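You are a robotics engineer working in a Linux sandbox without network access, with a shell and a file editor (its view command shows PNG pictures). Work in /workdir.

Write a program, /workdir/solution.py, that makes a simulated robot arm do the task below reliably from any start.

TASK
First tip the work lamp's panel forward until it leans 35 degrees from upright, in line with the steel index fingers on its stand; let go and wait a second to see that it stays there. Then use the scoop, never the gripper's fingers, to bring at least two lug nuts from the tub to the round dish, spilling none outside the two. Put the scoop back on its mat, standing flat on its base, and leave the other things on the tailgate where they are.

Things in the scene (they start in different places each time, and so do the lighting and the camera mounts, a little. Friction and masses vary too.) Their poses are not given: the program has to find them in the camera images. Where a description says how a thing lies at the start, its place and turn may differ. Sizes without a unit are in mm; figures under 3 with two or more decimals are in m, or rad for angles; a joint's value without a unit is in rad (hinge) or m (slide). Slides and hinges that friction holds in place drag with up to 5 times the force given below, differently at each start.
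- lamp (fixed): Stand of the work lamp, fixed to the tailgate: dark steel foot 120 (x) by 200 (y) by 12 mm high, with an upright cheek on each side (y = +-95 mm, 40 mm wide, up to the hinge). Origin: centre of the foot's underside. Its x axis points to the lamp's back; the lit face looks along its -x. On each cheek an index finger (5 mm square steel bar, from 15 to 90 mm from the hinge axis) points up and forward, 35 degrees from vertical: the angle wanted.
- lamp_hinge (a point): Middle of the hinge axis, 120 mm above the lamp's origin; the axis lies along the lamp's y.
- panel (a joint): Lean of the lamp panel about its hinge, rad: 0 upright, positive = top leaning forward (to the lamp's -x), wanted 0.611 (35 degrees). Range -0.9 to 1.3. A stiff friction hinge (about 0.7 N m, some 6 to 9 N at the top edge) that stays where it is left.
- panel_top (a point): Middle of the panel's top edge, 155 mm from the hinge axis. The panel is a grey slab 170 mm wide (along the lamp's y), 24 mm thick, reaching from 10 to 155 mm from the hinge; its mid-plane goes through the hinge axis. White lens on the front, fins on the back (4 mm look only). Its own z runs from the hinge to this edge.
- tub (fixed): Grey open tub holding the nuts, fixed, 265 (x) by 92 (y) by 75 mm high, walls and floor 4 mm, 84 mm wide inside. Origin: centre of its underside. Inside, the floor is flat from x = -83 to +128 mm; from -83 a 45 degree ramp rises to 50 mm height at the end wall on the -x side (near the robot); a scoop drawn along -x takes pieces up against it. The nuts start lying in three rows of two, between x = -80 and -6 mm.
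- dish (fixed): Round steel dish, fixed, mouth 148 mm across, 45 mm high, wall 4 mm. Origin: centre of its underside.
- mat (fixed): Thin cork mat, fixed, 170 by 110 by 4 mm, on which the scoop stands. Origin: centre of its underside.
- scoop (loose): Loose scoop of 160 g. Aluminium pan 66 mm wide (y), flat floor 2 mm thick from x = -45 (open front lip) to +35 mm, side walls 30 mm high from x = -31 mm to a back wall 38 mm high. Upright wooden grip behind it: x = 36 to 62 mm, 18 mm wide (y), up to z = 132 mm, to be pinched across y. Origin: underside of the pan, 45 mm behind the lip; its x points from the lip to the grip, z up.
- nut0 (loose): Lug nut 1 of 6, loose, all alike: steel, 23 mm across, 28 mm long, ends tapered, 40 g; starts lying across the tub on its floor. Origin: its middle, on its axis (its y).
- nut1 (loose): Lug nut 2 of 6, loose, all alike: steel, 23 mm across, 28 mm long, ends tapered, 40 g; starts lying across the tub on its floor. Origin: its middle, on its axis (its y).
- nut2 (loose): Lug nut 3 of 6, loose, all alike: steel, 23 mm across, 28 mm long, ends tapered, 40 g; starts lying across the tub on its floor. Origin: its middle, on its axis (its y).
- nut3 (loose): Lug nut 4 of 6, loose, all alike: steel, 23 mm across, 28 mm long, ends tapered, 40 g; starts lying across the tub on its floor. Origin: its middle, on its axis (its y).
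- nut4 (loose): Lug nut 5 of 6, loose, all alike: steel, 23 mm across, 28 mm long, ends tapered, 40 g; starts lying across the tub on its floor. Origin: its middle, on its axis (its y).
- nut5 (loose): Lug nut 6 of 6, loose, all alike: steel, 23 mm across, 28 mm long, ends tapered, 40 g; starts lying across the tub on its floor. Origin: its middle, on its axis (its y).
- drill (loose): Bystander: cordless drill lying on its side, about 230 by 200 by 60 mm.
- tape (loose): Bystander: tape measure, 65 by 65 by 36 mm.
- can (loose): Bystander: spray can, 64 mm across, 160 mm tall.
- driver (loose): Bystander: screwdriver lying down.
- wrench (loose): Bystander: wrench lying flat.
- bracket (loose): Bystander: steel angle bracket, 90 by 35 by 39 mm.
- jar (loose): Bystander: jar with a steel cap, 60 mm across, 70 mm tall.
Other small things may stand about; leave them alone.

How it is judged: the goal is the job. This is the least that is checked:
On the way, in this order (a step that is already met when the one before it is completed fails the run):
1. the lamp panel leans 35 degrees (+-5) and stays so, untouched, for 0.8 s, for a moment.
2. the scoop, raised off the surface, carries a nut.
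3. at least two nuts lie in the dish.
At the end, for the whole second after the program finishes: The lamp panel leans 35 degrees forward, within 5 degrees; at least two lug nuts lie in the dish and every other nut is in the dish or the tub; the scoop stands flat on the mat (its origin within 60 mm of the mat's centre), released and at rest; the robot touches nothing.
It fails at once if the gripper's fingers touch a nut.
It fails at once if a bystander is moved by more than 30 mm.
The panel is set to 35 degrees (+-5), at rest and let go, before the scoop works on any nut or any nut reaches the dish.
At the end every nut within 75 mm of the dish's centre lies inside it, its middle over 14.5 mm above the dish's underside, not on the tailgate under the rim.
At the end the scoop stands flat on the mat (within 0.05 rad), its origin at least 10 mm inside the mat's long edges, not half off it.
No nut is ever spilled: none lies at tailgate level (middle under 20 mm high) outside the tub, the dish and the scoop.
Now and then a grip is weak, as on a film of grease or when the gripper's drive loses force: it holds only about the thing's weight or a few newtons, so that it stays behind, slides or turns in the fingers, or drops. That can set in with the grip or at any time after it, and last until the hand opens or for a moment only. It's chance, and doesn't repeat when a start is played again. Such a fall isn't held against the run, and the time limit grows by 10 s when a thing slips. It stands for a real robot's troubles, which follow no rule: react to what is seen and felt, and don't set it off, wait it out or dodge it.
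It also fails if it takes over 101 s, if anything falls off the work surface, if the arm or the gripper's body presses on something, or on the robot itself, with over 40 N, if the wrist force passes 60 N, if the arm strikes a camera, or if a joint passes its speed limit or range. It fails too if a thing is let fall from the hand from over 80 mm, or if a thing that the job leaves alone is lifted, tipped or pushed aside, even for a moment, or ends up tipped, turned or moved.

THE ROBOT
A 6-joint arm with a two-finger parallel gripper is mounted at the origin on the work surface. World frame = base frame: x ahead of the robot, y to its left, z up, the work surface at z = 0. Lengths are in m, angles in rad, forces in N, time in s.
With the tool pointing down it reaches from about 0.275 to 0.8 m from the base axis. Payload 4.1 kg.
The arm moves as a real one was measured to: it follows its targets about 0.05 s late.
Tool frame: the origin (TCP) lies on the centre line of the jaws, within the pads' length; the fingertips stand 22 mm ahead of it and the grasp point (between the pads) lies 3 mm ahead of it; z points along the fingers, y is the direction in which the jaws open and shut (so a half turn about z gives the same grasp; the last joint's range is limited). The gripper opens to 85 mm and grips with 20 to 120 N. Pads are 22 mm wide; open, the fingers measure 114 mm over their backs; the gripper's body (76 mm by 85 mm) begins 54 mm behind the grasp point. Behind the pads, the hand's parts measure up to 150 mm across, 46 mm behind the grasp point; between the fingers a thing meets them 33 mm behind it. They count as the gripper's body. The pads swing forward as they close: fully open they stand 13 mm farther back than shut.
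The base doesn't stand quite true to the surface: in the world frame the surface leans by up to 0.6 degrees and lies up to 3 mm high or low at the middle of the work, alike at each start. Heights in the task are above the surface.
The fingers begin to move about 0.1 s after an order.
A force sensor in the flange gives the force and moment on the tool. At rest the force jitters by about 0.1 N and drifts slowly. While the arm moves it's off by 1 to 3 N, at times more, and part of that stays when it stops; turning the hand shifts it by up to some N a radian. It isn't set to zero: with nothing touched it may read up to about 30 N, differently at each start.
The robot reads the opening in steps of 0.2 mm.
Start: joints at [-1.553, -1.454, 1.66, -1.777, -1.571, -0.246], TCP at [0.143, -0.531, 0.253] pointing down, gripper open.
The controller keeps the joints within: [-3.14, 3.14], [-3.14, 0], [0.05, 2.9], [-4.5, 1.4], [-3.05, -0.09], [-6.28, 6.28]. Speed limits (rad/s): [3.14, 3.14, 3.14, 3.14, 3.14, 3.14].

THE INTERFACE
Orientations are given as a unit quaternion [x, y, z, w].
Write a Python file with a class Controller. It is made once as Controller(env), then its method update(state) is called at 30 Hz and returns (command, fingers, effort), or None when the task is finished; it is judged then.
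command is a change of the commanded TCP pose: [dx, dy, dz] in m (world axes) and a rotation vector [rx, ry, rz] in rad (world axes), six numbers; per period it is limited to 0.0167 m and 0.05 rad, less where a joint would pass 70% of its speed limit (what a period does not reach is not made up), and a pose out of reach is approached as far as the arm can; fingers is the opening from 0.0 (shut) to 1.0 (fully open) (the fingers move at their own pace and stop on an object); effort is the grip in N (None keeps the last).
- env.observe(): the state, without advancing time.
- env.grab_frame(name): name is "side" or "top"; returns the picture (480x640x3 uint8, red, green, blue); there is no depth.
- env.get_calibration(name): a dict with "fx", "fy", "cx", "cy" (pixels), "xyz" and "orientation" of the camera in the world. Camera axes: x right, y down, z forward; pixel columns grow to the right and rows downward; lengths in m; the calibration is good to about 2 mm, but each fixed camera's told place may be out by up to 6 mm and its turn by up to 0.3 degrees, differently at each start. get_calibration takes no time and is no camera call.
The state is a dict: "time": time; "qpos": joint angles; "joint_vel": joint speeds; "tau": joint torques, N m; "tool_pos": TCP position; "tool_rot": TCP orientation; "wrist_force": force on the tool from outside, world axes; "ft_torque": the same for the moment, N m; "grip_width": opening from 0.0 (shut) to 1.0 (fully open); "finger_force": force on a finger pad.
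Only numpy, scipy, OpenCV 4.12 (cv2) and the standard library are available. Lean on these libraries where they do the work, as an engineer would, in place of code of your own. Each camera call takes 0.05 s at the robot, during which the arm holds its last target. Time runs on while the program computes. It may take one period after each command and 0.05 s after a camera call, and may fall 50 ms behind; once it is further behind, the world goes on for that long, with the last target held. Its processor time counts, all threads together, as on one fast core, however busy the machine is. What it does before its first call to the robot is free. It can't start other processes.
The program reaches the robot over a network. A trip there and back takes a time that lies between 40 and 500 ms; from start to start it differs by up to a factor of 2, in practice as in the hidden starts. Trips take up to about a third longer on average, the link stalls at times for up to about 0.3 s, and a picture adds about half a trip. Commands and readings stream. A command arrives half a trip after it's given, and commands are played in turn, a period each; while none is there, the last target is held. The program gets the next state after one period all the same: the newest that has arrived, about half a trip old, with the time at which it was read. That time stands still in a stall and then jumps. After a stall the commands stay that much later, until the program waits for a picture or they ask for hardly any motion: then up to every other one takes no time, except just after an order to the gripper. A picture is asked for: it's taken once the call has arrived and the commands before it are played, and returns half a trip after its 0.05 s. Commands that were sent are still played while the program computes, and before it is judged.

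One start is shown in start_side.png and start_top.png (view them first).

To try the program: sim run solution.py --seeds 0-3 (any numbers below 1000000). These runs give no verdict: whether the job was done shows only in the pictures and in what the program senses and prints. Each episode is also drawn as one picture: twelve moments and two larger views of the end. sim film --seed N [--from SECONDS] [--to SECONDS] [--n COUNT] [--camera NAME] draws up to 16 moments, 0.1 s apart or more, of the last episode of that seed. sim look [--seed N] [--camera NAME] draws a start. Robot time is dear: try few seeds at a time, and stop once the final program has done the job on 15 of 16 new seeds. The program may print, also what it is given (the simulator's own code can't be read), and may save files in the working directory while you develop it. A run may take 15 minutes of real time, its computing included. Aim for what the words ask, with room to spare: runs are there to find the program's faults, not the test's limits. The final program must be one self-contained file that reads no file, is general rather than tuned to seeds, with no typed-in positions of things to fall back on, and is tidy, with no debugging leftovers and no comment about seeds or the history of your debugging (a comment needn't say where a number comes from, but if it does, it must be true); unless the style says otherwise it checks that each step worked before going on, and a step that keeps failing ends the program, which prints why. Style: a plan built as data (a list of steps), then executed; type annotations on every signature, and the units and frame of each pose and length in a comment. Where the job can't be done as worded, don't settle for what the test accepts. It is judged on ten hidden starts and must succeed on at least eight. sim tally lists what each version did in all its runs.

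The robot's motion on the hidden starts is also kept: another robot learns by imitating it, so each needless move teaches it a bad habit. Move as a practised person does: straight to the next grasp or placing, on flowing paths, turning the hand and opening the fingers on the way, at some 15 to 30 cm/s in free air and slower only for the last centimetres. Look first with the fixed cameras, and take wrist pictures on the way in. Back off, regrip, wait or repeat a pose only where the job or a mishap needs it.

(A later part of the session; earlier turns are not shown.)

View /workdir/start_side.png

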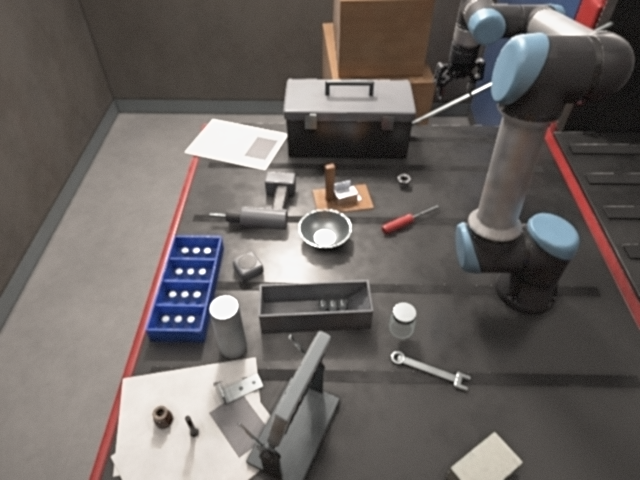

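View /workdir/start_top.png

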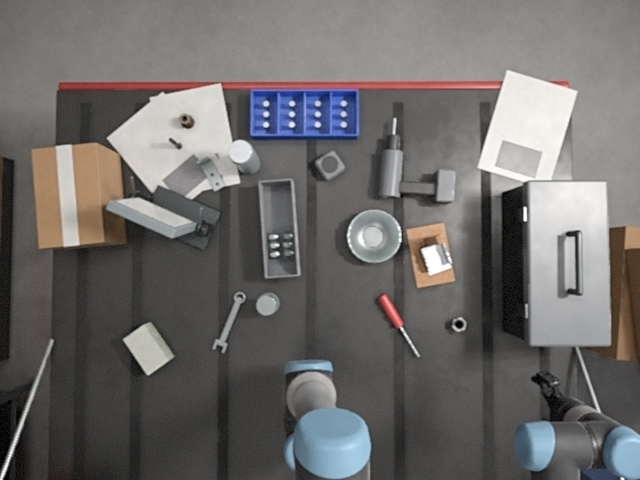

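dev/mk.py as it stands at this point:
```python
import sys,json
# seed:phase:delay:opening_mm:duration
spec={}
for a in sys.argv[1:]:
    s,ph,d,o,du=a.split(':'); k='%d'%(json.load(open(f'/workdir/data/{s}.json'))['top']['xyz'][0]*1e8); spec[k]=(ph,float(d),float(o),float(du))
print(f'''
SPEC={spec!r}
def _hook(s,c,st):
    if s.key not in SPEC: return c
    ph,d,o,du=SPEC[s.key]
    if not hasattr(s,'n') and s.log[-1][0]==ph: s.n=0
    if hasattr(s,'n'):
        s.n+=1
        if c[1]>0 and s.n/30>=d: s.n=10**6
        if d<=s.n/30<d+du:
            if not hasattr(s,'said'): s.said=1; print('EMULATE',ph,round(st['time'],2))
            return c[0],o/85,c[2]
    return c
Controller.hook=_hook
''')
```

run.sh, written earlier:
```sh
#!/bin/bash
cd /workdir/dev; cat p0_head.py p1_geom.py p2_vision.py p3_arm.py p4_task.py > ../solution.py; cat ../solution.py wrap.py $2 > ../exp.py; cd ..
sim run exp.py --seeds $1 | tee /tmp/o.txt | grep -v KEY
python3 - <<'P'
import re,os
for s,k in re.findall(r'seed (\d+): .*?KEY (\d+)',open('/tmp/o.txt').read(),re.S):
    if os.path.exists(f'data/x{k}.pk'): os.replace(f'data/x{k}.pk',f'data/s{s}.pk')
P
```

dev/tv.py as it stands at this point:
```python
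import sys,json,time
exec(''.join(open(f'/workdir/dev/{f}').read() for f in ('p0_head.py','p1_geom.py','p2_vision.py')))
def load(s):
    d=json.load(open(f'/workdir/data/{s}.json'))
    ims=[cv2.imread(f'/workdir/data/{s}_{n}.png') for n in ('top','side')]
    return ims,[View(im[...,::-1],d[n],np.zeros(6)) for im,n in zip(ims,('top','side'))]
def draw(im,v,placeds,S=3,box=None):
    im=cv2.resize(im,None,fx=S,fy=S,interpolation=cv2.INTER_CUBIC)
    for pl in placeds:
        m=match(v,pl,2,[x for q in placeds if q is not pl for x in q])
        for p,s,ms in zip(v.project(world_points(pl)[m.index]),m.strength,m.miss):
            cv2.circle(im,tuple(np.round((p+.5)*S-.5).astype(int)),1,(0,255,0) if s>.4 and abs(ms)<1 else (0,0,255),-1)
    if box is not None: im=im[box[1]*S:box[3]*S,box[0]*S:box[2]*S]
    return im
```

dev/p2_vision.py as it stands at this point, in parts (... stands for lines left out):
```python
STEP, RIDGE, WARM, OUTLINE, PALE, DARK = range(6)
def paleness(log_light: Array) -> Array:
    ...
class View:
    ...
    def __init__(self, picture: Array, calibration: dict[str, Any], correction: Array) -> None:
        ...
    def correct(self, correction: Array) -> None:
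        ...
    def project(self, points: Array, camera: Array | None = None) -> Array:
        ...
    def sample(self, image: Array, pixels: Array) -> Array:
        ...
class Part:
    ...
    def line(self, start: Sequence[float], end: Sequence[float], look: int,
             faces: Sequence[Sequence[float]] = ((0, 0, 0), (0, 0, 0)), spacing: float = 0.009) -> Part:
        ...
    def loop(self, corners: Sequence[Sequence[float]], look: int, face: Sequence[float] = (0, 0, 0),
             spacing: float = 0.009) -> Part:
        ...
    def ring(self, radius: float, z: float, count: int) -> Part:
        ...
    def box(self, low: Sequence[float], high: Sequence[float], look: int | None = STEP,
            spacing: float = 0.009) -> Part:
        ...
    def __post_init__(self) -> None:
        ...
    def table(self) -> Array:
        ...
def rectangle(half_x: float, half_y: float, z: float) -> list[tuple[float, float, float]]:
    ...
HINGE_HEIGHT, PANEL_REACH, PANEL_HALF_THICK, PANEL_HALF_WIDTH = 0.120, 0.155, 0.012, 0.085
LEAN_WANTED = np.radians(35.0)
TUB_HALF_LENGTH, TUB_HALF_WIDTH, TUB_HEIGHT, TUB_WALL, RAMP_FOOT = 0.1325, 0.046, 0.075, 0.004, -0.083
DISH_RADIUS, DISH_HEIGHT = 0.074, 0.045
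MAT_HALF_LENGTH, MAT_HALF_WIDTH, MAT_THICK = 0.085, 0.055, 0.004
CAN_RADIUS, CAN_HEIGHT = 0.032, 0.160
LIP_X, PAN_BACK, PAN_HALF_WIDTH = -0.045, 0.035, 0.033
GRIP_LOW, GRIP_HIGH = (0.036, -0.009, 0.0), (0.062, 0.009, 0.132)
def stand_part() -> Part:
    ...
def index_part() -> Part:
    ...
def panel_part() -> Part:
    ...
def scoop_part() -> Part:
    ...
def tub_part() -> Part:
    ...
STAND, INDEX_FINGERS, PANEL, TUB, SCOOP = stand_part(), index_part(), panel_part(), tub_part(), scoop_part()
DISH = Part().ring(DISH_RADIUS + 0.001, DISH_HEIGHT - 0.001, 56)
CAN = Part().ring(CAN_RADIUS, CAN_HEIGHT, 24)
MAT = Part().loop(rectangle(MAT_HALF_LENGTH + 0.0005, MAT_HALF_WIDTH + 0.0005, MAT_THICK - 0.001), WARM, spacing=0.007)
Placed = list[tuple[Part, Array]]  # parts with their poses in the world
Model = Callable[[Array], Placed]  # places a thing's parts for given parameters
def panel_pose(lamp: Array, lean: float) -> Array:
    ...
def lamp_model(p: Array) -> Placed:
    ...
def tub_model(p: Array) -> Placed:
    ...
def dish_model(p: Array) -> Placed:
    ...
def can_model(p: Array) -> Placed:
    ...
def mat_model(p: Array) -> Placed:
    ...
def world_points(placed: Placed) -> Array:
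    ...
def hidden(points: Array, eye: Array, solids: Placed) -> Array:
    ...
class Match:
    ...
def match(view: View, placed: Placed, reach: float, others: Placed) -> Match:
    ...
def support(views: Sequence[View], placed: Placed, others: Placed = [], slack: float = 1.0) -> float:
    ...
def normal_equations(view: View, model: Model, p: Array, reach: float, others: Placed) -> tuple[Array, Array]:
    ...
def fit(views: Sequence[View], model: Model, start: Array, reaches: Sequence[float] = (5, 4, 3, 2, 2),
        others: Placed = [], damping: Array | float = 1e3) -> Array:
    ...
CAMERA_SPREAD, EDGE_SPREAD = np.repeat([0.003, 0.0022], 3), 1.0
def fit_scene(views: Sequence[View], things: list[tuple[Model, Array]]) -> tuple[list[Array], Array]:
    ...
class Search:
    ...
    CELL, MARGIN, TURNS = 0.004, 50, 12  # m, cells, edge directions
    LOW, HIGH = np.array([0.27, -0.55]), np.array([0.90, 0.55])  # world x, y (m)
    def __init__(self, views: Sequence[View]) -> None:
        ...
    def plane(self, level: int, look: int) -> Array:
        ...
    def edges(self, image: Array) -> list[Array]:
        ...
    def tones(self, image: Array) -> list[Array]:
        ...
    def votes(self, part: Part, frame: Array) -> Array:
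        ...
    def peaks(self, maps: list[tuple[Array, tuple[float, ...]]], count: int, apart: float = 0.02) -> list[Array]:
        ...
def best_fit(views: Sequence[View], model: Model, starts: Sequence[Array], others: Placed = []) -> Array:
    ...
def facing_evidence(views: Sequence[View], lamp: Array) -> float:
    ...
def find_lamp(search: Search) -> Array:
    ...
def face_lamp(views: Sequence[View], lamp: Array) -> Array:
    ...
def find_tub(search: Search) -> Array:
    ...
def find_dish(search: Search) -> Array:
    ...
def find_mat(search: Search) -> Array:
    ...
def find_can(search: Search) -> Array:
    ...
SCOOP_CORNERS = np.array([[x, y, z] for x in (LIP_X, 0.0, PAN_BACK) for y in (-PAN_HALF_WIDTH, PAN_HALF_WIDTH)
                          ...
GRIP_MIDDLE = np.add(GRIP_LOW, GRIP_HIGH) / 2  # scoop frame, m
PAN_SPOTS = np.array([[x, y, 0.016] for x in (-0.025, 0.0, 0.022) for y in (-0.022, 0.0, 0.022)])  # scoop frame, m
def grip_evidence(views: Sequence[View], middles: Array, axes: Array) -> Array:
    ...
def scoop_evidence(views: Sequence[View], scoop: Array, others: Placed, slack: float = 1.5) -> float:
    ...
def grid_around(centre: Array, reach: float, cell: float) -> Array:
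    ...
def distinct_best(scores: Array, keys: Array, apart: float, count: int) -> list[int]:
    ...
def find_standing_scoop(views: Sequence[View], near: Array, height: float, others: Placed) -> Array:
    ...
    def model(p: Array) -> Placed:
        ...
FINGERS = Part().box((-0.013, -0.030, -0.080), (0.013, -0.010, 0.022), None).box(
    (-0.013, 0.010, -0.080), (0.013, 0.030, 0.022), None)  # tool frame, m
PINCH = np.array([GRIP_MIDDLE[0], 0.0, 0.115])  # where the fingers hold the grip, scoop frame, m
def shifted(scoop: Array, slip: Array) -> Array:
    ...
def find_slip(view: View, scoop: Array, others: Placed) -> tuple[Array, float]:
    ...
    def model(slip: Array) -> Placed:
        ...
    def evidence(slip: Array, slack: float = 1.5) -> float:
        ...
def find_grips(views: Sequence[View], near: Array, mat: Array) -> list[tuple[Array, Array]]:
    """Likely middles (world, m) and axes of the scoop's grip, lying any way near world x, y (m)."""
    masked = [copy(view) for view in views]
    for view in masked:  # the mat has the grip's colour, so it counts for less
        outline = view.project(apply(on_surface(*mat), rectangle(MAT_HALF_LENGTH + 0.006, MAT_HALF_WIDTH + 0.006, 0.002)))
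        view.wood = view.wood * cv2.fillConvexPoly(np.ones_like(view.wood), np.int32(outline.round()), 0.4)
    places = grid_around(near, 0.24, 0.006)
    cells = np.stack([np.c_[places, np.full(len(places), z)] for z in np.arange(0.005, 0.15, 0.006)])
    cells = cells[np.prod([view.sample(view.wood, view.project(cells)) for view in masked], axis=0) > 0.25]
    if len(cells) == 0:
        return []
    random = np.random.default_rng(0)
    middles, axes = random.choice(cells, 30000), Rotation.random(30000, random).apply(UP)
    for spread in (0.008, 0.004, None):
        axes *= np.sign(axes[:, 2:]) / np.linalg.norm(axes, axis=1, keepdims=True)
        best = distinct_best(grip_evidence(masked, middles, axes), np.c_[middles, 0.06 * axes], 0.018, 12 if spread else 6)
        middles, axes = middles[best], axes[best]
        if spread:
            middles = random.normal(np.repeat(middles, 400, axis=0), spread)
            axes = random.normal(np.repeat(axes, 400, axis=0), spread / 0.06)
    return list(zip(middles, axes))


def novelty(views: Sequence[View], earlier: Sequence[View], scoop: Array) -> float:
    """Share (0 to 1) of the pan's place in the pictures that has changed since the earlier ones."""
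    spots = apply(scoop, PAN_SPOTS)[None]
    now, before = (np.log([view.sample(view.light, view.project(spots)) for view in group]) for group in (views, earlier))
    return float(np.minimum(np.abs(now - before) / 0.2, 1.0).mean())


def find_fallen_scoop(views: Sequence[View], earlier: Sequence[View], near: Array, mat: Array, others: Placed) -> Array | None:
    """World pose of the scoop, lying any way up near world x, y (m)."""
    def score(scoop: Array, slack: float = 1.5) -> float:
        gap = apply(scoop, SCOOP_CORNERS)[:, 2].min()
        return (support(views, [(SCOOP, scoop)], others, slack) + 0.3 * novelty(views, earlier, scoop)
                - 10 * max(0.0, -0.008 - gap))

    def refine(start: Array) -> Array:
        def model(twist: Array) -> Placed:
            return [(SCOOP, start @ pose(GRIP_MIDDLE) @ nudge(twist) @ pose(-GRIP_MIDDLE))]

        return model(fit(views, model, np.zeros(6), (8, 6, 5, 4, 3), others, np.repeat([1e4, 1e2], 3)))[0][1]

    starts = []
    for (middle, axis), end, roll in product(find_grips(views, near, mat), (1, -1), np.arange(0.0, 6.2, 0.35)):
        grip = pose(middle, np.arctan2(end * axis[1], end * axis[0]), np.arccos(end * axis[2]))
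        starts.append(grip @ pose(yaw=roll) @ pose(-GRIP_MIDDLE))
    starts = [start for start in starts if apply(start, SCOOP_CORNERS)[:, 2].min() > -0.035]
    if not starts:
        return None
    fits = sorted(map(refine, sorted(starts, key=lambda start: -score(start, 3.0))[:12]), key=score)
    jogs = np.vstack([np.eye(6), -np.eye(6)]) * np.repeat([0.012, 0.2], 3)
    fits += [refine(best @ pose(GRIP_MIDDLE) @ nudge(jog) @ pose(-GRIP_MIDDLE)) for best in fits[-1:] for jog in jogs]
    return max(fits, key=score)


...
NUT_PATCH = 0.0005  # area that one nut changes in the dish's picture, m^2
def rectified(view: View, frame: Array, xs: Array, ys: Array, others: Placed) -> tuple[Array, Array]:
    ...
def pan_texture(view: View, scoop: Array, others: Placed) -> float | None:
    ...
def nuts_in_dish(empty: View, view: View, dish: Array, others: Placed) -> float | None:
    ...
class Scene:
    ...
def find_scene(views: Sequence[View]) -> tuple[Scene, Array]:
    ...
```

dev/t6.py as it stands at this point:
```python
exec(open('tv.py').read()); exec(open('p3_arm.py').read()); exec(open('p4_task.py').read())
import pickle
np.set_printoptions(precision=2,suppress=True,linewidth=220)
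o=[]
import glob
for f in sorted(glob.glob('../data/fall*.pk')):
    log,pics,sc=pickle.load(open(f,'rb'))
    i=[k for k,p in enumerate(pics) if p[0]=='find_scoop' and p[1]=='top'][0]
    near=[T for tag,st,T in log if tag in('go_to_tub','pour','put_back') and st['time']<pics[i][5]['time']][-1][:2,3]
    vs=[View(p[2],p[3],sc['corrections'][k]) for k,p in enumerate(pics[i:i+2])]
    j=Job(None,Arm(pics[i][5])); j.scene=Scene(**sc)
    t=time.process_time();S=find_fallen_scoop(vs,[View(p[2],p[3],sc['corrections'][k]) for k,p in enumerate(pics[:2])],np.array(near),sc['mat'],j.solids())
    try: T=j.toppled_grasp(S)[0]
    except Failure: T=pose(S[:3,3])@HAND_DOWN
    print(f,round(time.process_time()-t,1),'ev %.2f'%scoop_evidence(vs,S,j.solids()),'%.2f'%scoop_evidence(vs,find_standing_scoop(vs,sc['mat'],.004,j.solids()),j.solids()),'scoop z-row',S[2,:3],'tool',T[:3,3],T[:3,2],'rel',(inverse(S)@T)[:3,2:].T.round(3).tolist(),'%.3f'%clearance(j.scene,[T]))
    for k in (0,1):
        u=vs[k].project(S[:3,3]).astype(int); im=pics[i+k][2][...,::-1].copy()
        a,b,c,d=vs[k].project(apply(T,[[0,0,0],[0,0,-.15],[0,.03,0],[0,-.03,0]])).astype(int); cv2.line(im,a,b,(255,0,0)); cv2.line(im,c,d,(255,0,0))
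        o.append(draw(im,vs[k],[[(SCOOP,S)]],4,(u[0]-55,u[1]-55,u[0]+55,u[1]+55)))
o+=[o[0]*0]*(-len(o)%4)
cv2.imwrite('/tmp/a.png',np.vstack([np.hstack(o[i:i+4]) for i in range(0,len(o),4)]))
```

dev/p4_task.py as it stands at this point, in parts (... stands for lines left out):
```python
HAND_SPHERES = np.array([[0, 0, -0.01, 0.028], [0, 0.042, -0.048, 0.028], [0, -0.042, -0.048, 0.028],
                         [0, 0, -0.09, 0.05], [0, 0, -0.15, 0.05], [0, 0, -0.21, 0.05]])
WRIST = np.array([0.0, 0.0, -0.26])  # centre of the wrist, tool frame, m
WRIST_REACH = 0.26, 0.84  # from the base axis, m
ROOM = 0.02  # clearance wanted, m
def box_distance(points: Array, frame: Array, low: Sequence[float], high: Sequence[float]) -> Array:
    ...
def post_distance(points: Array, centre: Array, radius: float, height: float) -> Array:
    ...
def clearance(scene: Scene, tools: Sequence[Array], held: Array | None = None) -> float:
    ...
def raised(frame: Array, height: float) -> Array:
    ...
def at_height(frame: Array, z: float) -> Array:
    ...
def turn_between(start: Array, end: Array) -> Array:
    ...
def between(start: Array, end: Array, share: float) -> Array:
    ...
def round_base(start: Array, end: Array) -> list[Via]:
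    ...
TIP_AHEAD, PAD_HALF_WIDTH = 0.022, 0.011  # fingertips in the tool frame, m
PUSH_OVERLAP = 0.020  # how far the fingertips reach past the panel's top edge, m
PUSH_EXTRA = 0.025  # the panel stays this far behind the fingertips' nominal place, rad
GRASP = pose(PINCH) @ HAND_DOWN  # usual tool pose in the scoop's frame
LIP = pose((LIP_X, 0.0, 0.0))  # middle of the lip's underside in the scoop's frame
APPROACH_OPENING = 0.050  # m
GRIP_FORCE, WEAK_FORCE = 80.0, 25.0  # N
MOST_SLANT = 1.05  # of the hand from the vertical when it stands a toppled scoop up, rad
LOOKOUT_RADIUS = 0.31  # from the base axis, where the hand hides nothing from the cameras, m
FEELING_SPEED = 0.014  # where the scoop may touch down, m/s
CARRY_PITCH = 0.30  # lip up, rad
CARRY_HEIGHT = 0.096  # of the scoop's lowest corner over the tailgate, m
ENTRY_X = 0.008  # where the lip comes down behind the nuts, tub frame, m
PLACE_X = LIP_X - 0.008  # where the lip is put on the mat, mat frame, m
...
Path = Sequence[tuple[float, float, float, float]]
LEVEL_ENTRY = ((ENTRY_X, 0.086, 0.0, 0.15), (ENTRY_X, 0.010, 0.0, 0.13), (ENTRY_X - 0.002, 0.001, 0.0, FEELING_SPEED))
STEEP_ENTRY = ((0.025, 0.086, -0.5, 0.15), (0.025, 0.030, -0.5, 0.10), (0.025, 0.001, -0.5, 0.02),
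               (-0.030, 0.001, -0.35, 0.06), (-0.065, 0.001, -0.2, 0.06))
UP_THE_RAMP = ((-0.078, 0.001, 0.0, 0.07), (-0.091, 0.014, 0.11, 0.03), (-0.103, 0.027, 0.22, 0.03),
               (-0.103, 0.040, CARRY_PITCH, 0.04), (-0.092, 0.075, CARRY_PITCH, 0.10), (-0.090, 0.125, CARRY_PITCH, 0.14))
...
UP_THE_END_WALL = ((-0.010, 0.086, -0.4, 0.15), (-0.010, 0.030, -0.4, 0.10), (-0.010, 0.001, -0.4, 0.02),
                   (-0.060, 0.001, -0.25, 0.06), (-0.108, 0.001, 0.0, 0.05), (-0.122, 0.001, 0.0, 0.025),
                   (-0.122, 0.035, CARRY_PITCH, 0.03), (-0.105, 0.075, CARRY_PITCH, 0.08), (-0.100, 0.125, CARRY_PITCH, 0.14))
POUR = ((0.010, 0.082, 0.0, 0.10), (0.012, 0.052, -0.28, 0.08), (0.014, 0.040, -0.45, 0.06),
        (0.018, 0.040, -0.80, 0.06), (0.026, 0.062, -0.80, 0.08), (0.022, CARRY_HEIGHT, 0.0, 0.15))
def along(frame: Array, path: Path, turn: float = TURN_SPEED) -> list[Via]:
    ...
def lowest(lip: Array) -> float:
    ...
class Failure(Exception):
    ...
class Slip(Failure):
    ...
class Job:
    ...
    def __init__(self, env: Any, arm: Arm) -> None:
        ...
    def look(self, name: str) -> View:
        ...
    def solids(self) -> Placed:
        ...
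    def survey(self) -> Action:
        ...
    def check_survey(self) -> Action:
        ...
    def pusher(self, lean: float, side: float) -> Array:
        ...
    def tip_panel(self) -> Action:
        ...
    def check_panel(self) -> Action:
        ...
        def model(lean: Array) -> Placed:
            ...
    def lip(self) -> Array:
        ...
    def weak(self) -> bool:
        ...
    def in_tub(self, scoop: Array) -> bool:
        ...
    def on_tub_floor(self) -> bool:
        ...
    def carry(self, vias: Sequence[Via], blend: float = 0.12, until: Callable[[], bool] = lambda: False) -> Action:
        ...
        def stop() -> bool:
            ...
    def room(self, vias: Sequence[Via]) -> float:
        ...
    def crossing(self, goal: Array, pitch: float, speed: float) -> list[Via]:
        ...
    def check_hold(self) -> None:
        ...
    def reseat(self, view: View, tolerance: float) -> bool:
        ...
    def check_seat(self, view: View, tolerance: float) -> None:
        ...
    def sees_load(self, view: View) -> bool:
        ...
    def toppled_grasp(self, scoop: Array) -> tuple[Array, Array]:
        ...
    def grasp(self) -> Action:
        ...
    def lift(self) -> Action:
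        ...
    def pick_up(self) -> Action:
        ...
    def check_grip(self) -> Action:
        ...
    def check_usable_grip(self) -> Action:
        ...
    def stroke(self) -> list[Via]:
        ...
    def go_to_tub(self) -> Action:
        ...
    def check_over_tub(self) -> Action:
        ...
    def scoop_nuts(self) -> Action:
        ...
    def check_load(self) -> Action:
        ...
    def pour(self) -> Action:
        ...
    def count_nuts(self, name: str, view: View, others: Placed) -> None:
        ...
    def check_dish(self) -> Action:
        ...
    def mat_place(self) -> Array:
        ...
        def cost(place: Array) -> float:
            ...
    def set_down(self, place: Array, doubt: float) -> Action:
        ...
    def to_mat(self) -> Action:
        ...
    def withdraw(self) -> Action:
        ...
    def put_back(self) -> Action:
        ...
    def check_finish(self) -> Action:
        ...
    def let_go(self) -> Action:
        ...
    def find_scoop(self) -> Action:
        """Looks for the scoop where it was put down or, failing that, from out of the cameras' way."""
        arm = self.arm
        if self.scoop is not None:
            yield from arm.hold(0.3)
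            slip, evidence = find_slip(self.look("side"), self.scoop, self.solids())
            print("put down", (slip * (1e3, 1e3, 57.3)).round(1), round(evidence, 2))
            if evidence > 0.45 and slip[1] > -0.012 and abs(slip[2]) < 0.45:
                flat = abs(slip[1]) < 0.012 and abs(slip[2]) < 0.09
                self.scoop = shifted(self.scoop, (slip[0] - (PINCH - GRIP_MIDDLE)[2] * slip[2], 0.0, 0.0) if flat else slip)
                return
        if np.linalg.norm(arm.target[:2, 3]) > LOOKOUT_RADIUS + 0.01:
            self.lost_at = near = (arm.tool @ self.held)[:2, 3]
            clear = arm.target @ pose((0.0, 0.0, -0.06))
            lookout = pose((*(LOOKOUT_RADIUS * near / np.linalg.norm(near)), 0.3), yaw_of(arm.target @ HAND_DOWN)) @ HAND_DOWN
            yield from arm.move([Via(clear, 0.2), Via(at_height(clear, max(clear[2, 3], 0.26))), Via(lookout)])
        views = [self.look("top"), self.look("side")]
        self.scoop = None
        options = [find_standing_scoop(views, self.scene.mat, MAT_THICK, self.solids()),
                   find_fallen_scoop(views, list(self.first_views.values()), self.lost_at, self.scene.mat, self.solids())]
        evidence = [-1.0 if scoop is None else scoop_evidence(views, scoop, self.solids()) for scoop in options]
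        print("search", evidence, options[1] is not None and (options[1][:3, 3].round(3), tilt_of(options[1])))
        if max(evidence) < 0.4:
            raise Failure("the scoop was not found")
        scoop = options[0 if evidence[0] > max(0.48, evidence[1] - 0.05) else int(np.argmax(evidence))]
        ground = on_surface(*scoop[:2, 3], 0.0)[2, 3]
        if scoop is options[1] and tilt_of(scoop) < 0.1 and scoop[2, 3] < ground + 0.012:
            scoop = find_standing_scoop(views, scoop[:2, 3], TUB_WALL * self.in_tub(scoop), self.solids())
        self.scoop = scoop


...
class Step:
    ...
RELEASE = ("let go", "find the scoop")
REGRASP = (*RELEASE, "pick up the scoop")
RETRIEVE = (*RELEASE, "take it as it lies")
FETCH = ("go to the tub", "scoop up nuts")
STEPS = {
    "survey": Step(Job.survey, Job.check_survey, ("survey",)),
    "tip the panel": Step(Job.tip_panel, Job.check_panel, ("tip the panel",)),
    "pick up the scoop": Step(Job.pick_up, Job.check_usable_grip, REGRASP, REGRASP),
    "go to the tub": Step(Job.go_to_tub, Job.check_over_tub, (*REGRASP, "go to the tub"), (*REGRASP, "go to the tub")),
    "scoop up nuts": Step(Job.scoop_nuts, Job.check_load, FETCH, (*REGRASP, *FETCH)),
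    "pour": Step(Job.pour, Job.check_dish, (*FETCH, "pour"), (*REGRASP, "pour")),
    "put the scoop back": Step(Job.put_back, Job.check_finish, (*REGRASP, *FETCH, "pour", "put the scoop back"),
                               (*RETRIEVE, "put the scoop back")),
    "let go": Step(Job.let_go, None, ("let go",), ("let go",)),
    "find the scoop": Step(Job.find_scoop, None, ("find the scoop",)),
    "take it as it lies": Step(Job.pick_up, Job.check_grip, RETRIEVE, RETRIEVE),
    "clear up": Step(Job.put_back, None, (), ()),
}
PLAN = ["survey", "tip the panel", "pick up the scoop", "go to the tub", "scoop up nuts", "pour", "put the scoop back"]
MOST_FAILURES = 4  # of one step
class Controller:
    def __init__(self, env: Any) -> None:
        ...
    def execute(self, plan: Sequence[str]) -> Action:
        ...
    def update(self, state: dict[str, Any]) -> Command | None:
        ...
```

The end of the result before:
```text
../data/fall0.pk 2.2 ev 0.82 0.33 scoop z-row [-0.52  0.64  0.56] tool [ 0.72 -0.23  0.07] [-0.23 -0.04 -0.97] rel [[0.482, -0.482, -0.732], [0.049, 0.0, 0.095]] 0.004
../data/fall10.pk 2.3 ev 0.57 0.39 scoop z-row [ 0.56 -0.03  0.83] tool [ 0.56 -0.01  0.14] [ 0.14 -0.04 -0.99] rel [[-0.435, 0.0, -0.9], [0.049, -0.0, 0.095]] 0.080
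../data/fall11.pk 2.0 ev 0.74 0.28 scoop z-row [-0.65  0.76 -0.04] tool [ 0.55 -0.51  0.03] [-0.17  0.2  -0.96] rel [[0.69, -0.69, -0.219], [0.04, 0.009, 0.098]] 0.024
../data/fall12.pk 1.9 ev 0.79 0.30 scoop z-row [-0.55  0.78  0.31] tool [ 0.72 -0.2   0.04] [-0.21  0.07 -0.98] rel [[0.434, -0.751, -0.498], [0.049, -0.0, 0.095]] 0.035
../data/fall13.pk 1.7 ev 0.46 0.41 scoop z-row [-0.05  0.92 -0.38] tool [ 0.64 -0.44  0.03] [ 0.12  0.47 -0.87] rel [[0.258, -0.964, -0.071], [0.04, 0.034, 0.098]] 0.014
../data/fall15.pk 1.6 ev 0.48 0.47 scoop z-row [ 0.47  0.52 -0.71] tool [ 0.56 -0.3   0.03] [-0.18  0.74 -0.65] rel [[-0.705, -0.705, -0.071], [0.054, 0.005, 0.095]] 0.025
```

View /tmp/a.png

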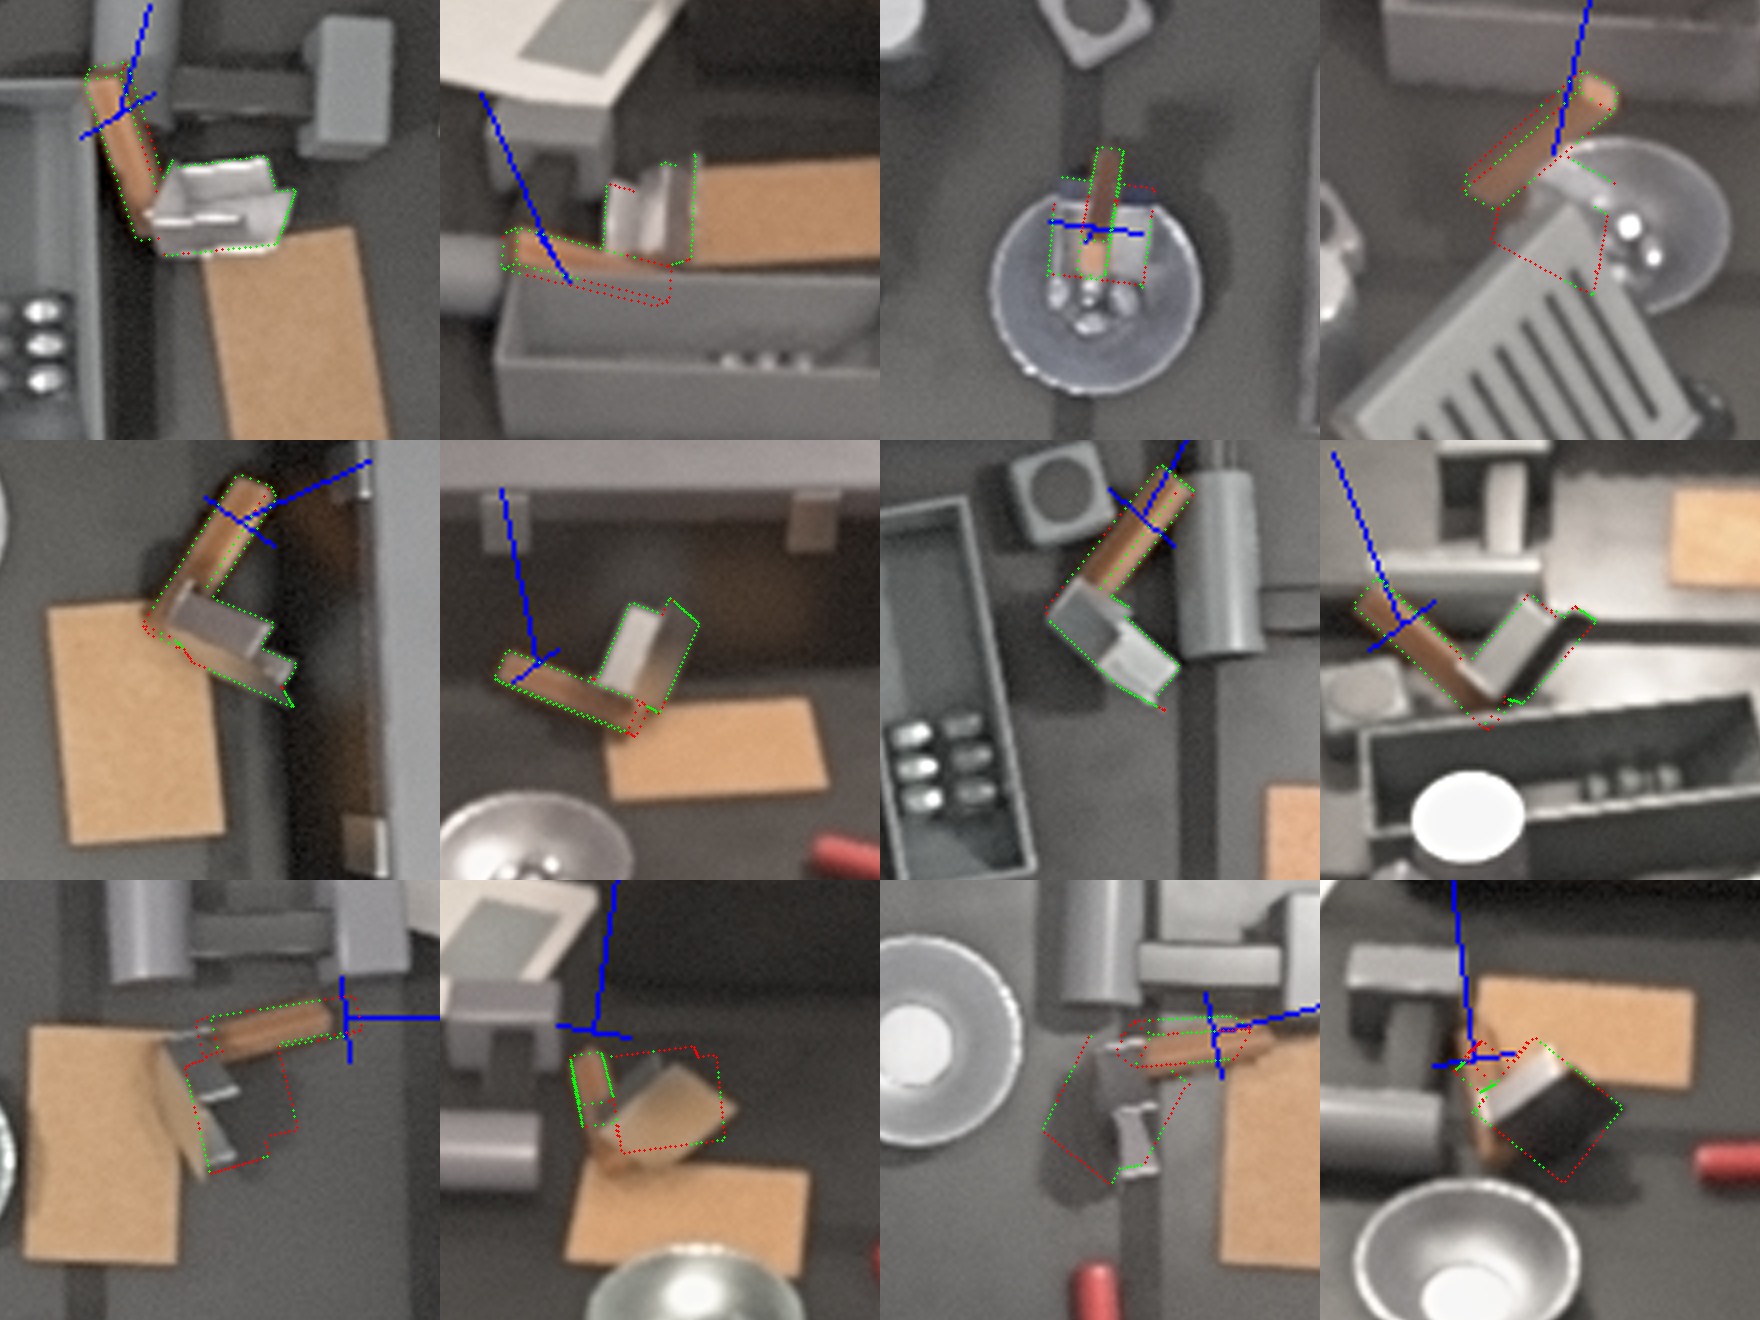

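```bash
cd /workdir/dev; python3 - <<'E'
def R(a,b):
    global s
    assert a in s,a
    s=s.replace(a,b)
def B(a,b,new):
    global s
    i=s.index(a); j=s.index(b,i); s=s[:i]+new+s[j:]
s=open('p2_vision.py').read()
B("    random = np.random.default_rng(0)","def novelty",'''    random, grips = np.random.default_rng(0), []
    for level in (False, True):  # toppled on open ground, the scoop rests with its grip level
        middles, axes = random.choice(cells, 20000), random.normal(size=(20000, 3))
        for spread in (0.008, 0.004, None):
            if level:
                middles[:, 2], axes[:, 2] = on_surface(*near, 0.0, 0.016)[2, 3], 1e-6 * axes[:, 0]
            axes *= np.sign(axes[:, 2:]) / np.linalg.norm(axes, axis=1, keepdims=True)
            best = distinct_best(grip_evidence(masked, middles, axes), np.c_[middles, 0.06 * axes], 0.016, 10 if spread else 4)
            middles, axes = middles[best], axes[best]
            if spread:
                middles = random.normal(np.repeat(middles, 400, axis=0), spread)
                axes = random.normal(np.repeat(axes, 400, axis=0), spread / 0.06)
        grips += zip(middles, axes)
    return grips


''')
R("-score(start, 3.0))[:12]","-score(start, 3.0))[:16]")
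open('p2_vision.py','w').write(s)
E
python3 t6.py
```

View /tmp/a.png

```text
../data/fall0.pk 2.4 ev 0.82 0.33 scoop z-row [-0.52  0.64  0.56] tool [ 0.72 -0.23  0.07] [-0.23 -0.04 -0.97] rel [[0.482, -0.482, -0.732], [0.049, 0.0, 0.095]] 0.004
../data/fall10.pk 2.5 ev 0.57 0.39 scoop z-row [ 0.57 -0.03  0.82] tool [ 0.56 -0.01  0.14] [ 0.15 -0.04 -0.99] rel [[-0.435, -0.0, -0.9], [0.049, 0.0, 0.095]] 0.080
../data/fall11.pk 2.4 ev 0.73 0.28 scoop z-row [-0.66  0.75 -0.04] tool [ 0.55 -0.51  0.03] [-0.18  0.19 -0.97] rel [[0.69, -0.69, -0.219], [0.041, 0.008, 0.098]] 0.025
../data/fall12.pk 2.5 ev 0.57 0.30 scoop z-row [-0.99 -0.07  0.13] tool [ 0.73 -0.21  0.03] [-0.23  0.09 -0.97] rel [[0.932, -0.0, -0.362], [0.039, -0.0, 0.099]] 0.019
../data/fall13.pk 2.2 ev 0.57 0.41 scoop z-row [-0.63  0.77 -0.06] tool [ 0.64 -0.39  0.03] [ 0.02  0.3  -0.96] rel [[0.69, -0.69, -0.219], [0.038, 0.011, 0.098]] 0.032
../data/fall15.pk 2.3 ev 0.58 0.47 scoop z-row [-0.67  0.74  0.05] tool [ 0.55 -0.3   0.03] [-0.02  0.32 -0.95] rel [[0.659, -0.659, -0.362], [0.042, 0.007, 0.099]] 0.029
```

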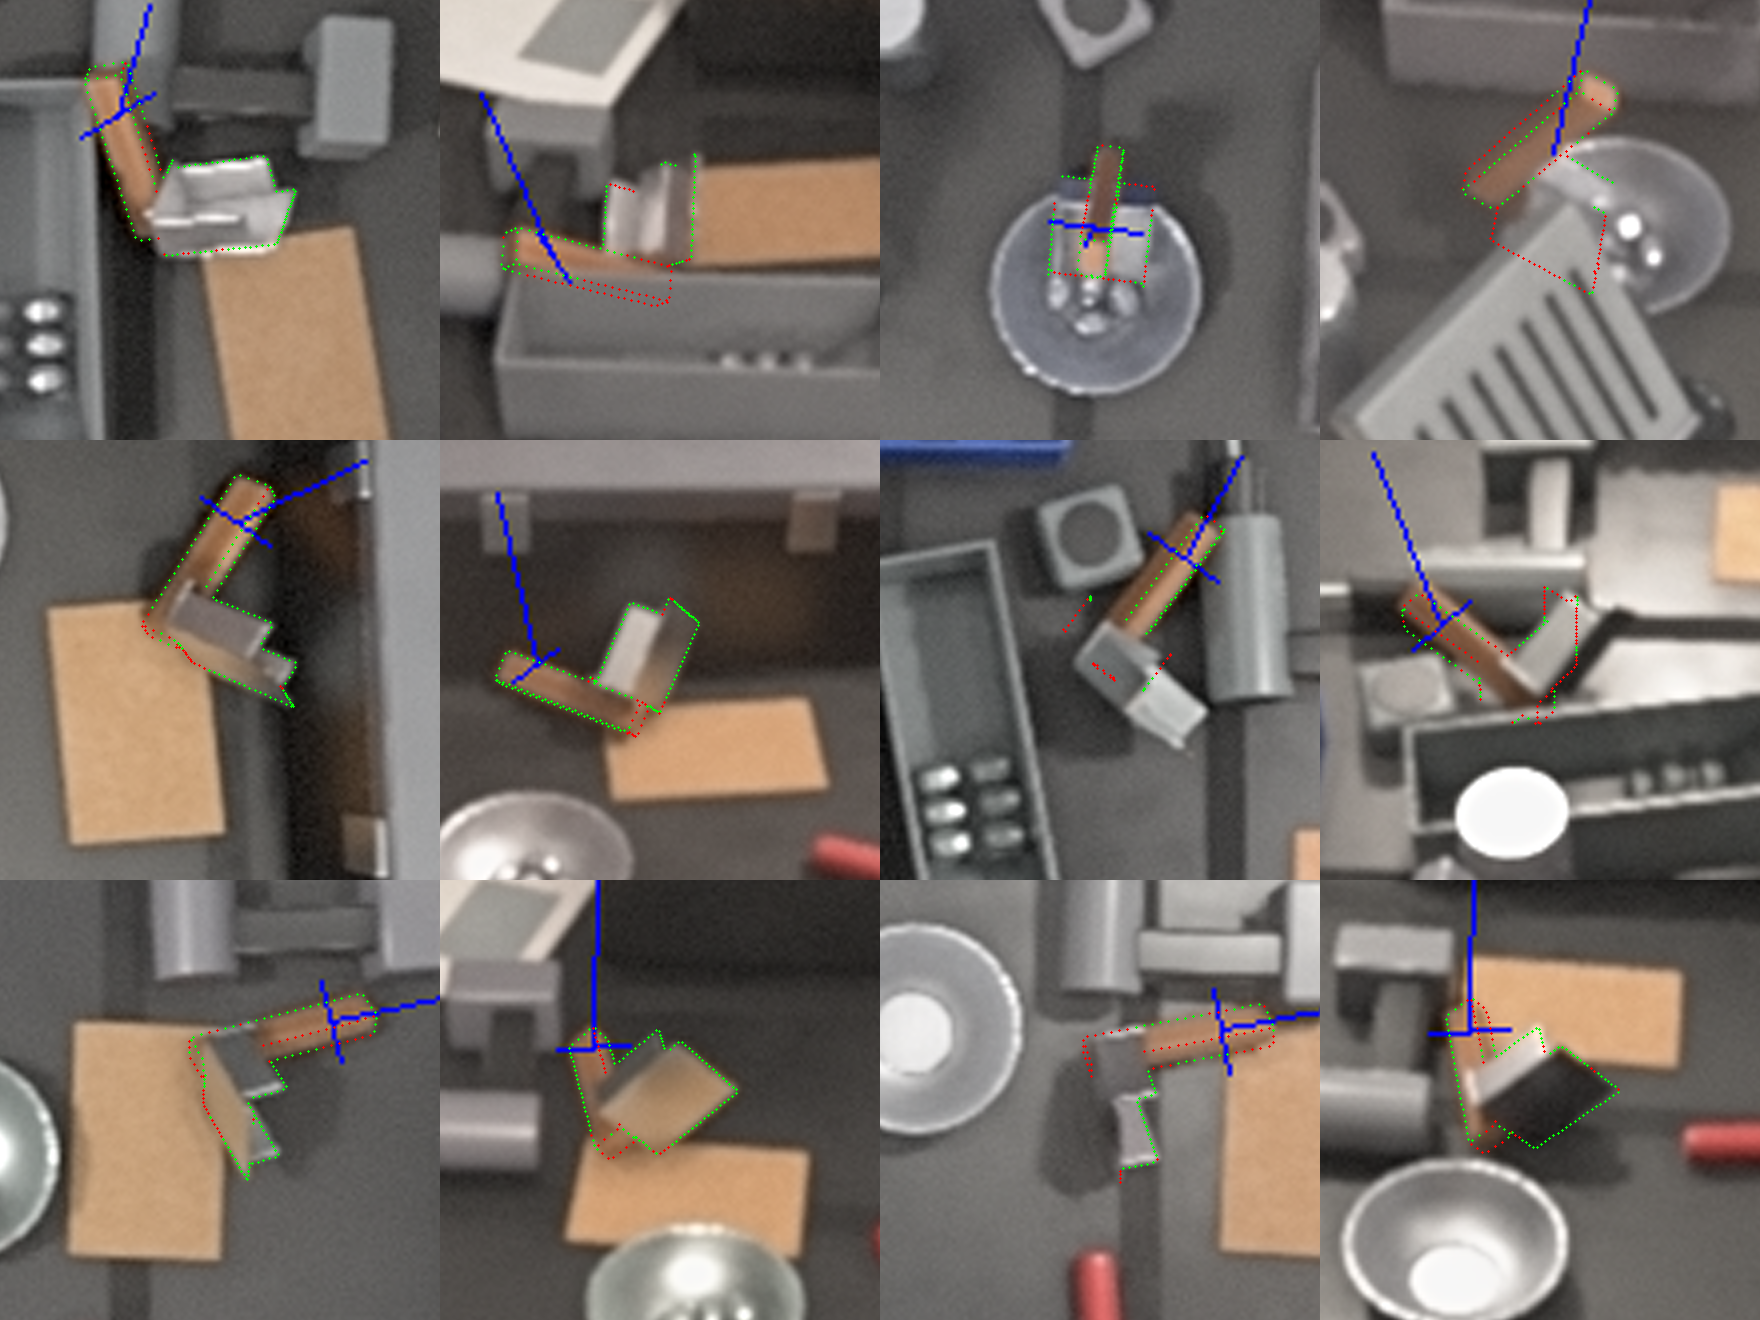

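```bash
cd /workdir/dev; python3 - <<'E'
def R(a,b):
    global s
    assert a in s,a
    s=s.replace(a,b)
def B(a,b,new):
    global s
    i=s.index(a); j=s.index(b,i); s=s[:i]+new+s[j:]
s=open('p2_vision.py').read()
R("10 if spread else 4)","12 if spread else 5)")
B("    fits = sorted(map(refine","    return max(fits, key=score)",'''    fits = sorted(map(refine, sorted(starts, key=lambda start: -score(start, 3.0))[:20]), key=score)
    starts = [best @ pose(GRIP_MIDDLE + (0.0, 0.0, slide), roll) @ pose(-GRIP_MIDDLE)
              for best, slide, roll in product(fits[-2:], (-0.025, -0.012, 0.0, 0.012, 0.025), np.arange(-1.5, 1.6, 0.3))]
    fits += map(refine, sorted(starts, key=lambda start: -score(start, 3.0))[:10])
''')
open('p2_vision.py','w').write(s)
s=open('p4_task.py').read()
R("max(0.48, evidence[1]","max(0.52, evidence[1]")
open('p4_task.py','w').write(s)
E
python3 t6.py;  python3 mk.py 12:go_to_tub:1.0:19:0.5 13:put_back:1.0:19:0.5 15:go_to_tub:0.9:19:0.5 > hook.py; ./run.sh 12,13,15 hook.py
```

```text
../data/fall0.pk 3.5 ev 0.81 0.33 scoop z-row [-0.55  0.59  0.59] tool [ 0.72 -0.23  0.07] [-0.18 -0.06 -0.98] rel [[0.482, -0.482, -0.732], [0.049, 0.0, 0.095]] 0.004
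../data/fall10.pk 3.7 ev 0.57 0.39 scoop z-row [ 0.56 -0.03  0.83] tool [ 0.56 -0.01  0.14] [ 0.14 -0.04 -0.99] rel [[-0.435, -0.0, -0.9], [0.049, 0.0, 0.095]] 0.080
../data/fall11.pk 3.3 ev 0.73 0.28 scoop z-row [-0.65  0.76 -0.04] tool [ 0.55 -0.51  0.03] [-0.17  0.21 -0.96] rel [[0.69, -0.69, -0.219], [0.04, 0.009, 0.098]] 0.022
../data/fall12.pk 3.0 ev 0.80 0.30 scoop z-row [-0.57  0.76  0.31] tool [ 0.72 -0.2   0.04] [-0.22  0.05 -0.97] rel [[0.434, -0.751, -0.498], [0.049, -0.0, 0.095]] 0.033
../data/fall13.pk 3.2 ev 0.56 0.41 scoop z-row [-0.62  0.78 -0.07] tool [ 0.64 -0.39  0.03] [ 0.04  0.31 -0.95] rel [[0.69, -0.69, -0.219], [0.038, 0.011, 0.099]] 0.032
../data/fall15.pk 3.1 ev 0.58 0.47 scoop z-row [-0.7   0.71  0.05] tool [ 0.56 -0.3   0.03] [-0.07  0.31 -0.95] rel [[0.659, -0.659, -0.362], [0.043, 0.006, 0.098]] 0.028
seed 12: ran (90.47 s, 11.26 s of it while the program computed)
  peaks (forces smoothed over 0.04 s; joint_speed as a share of its limit): {'wrist_N': 53.1, 'joint_speed': 0.48}
  printed:
    the panel leans 34.4 degrees
    seat [ 0.3 -1.9  0.5] [0.8 0.  2. ] 0.75
    EMULATE go_to_tub 15.2
    16.0 s, go to the tub: the scoop has left the fingers
    search [np.float64(0.3126478899335575), np.float64(0.7607113192823717)] (array([ 0.601, -0.196,  0.054]), 1.2090669751949852)
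    26.6 s, pick up the scoop: the hand met something on its way to the scoop
    search [np.float64(0.31394490443318646), np.float64(0.7526556605924716)] (array([ 0.602, -0.198,  0.052]), 1.1948494206537756)
    37.9 s, pick up the scoop: the hand met something on its way to the scoop
    search [np.float64(0.3145951119465906), np.float64(0.7525496302568818)] (array([ 0.601, -0.196,  0.053]), 1.2077184161415468)
    51.0 s, pick up the scoop: the scoop is held askew
    search [np.float64(0.8092655391236939), np.float64(0.47408904346268976)] (array([ 0.53 , -0.351,  0.04 ]), 1.6193096763850203)
    seat [ 1.9 -1.6  1.1] [2.2 0.  1.9] 0.8
    seat [-0.4  7.6 -2.4] [4.5 0.  8.2] 0.6
    seat [ 0.5 -4.1  0.8] [1.1 0.  4.3] 0.64
    texture 0.11179959028959274
    seat [ 1.3 -4.   2.1] [3.  0.  4.5] 0.75
    count side 5.696
    seat [ 5.2 -2.4  1.8] [5.7 0.  2.8] 0.83
    end -0.007 0.003 0.79
    count top 4.3839999999999995
seed 13: ran (53.98 s, 4.03 s of it while the program computed)
  peaks (forces smoothed over 0.04 s; joint_speed as a share of its limit): {'wrist_N': 12.24, 'joint_speed': 0.38}
  printed:
    the panel leans 34.7 degrees
    seat [-4.2  2.7 -2.3] [4.8 0.  3.3] 0.8
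    seat [ 0.8 -3.4  1. ] [1.3 0.  3.6] 0.74
    seat [ 1.7 -2.9  1.6] [2.1 0.  3.2] 0.66
    texture 0.12253300845623016
    seat [-4.5 -0.4 -2.5] [5.2 0.  4.4] 0.72
    count side 3.368
    EMULATE put_back 28.73
    seat [ 18.   10.6 -16.5] [54.4  0.  19. ] 0.18
    29.8 s, put the scoop back: the scoop has left the fingers
    search [np.float64(0.40890804142626985), np.float64(0.5686287935368604)] (array([ 0.586, -0.313,  0.052]), 1.6298536422385457)
    end -0.011 0.001 0.72
    count top 3.552
seed 15: ran (66.93 s, 6.12 s of it while the program computed)
  peaks (forces smoothed over 0.04 s; joint_speed as a share of its limit): {'wrist_N': 10.62, 'joint_speed': 0.7}
  printed:
    the panel leans 33.0 degrees
    seat [ 5.  -3.7  2.4] [5.6 0.  4.3] 0.75
    EMULATE go_to_tub 15.7
    16.5 s, go to the tub: the scoop has left the fingers
    search [np.float64(0.46497872936136553), np.float64(0.5885915054742232)] (array([ 0.5  , -0.213,  0.046]), 1.533961602797781)
    28.4 s, pick up the scoop: the scoop is held askew
    search [np.float64(0.7591304506781857), np.float64(0.43568056622932794)] (array([ 0.526, -0.353,  0.013]), 0.31759839122097944)
    seat [ 3.8 -2.2  1.6] [4.2 0.  2.6] 0.81
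    seat [ 3.8 -2.8  2.4] [4.4 0.  3.4] 0.65
    seat [ 0.1 -2.3 -0. ] [0.1 0.  2.4] 0.68
    texture 0.11012136191129684
    seat [ 0.5 -2.8 -0. ] [0.5 0.  2.9] 0.7
    count side 4.688
    seat [ 0.7 -0.5 -0.1] [0.9 0.  0.6] 0.81
    end -0.007 0.003 0.79
    count top 3.336
seed 12 drawn, picture: /workdir/pics/film_47_12.png
seed 13 drawn, picture: /workdir/pics/film_47_13.png
seed 15 drawn, picture: /workdir/pics/film_47_15.png
3 run
```

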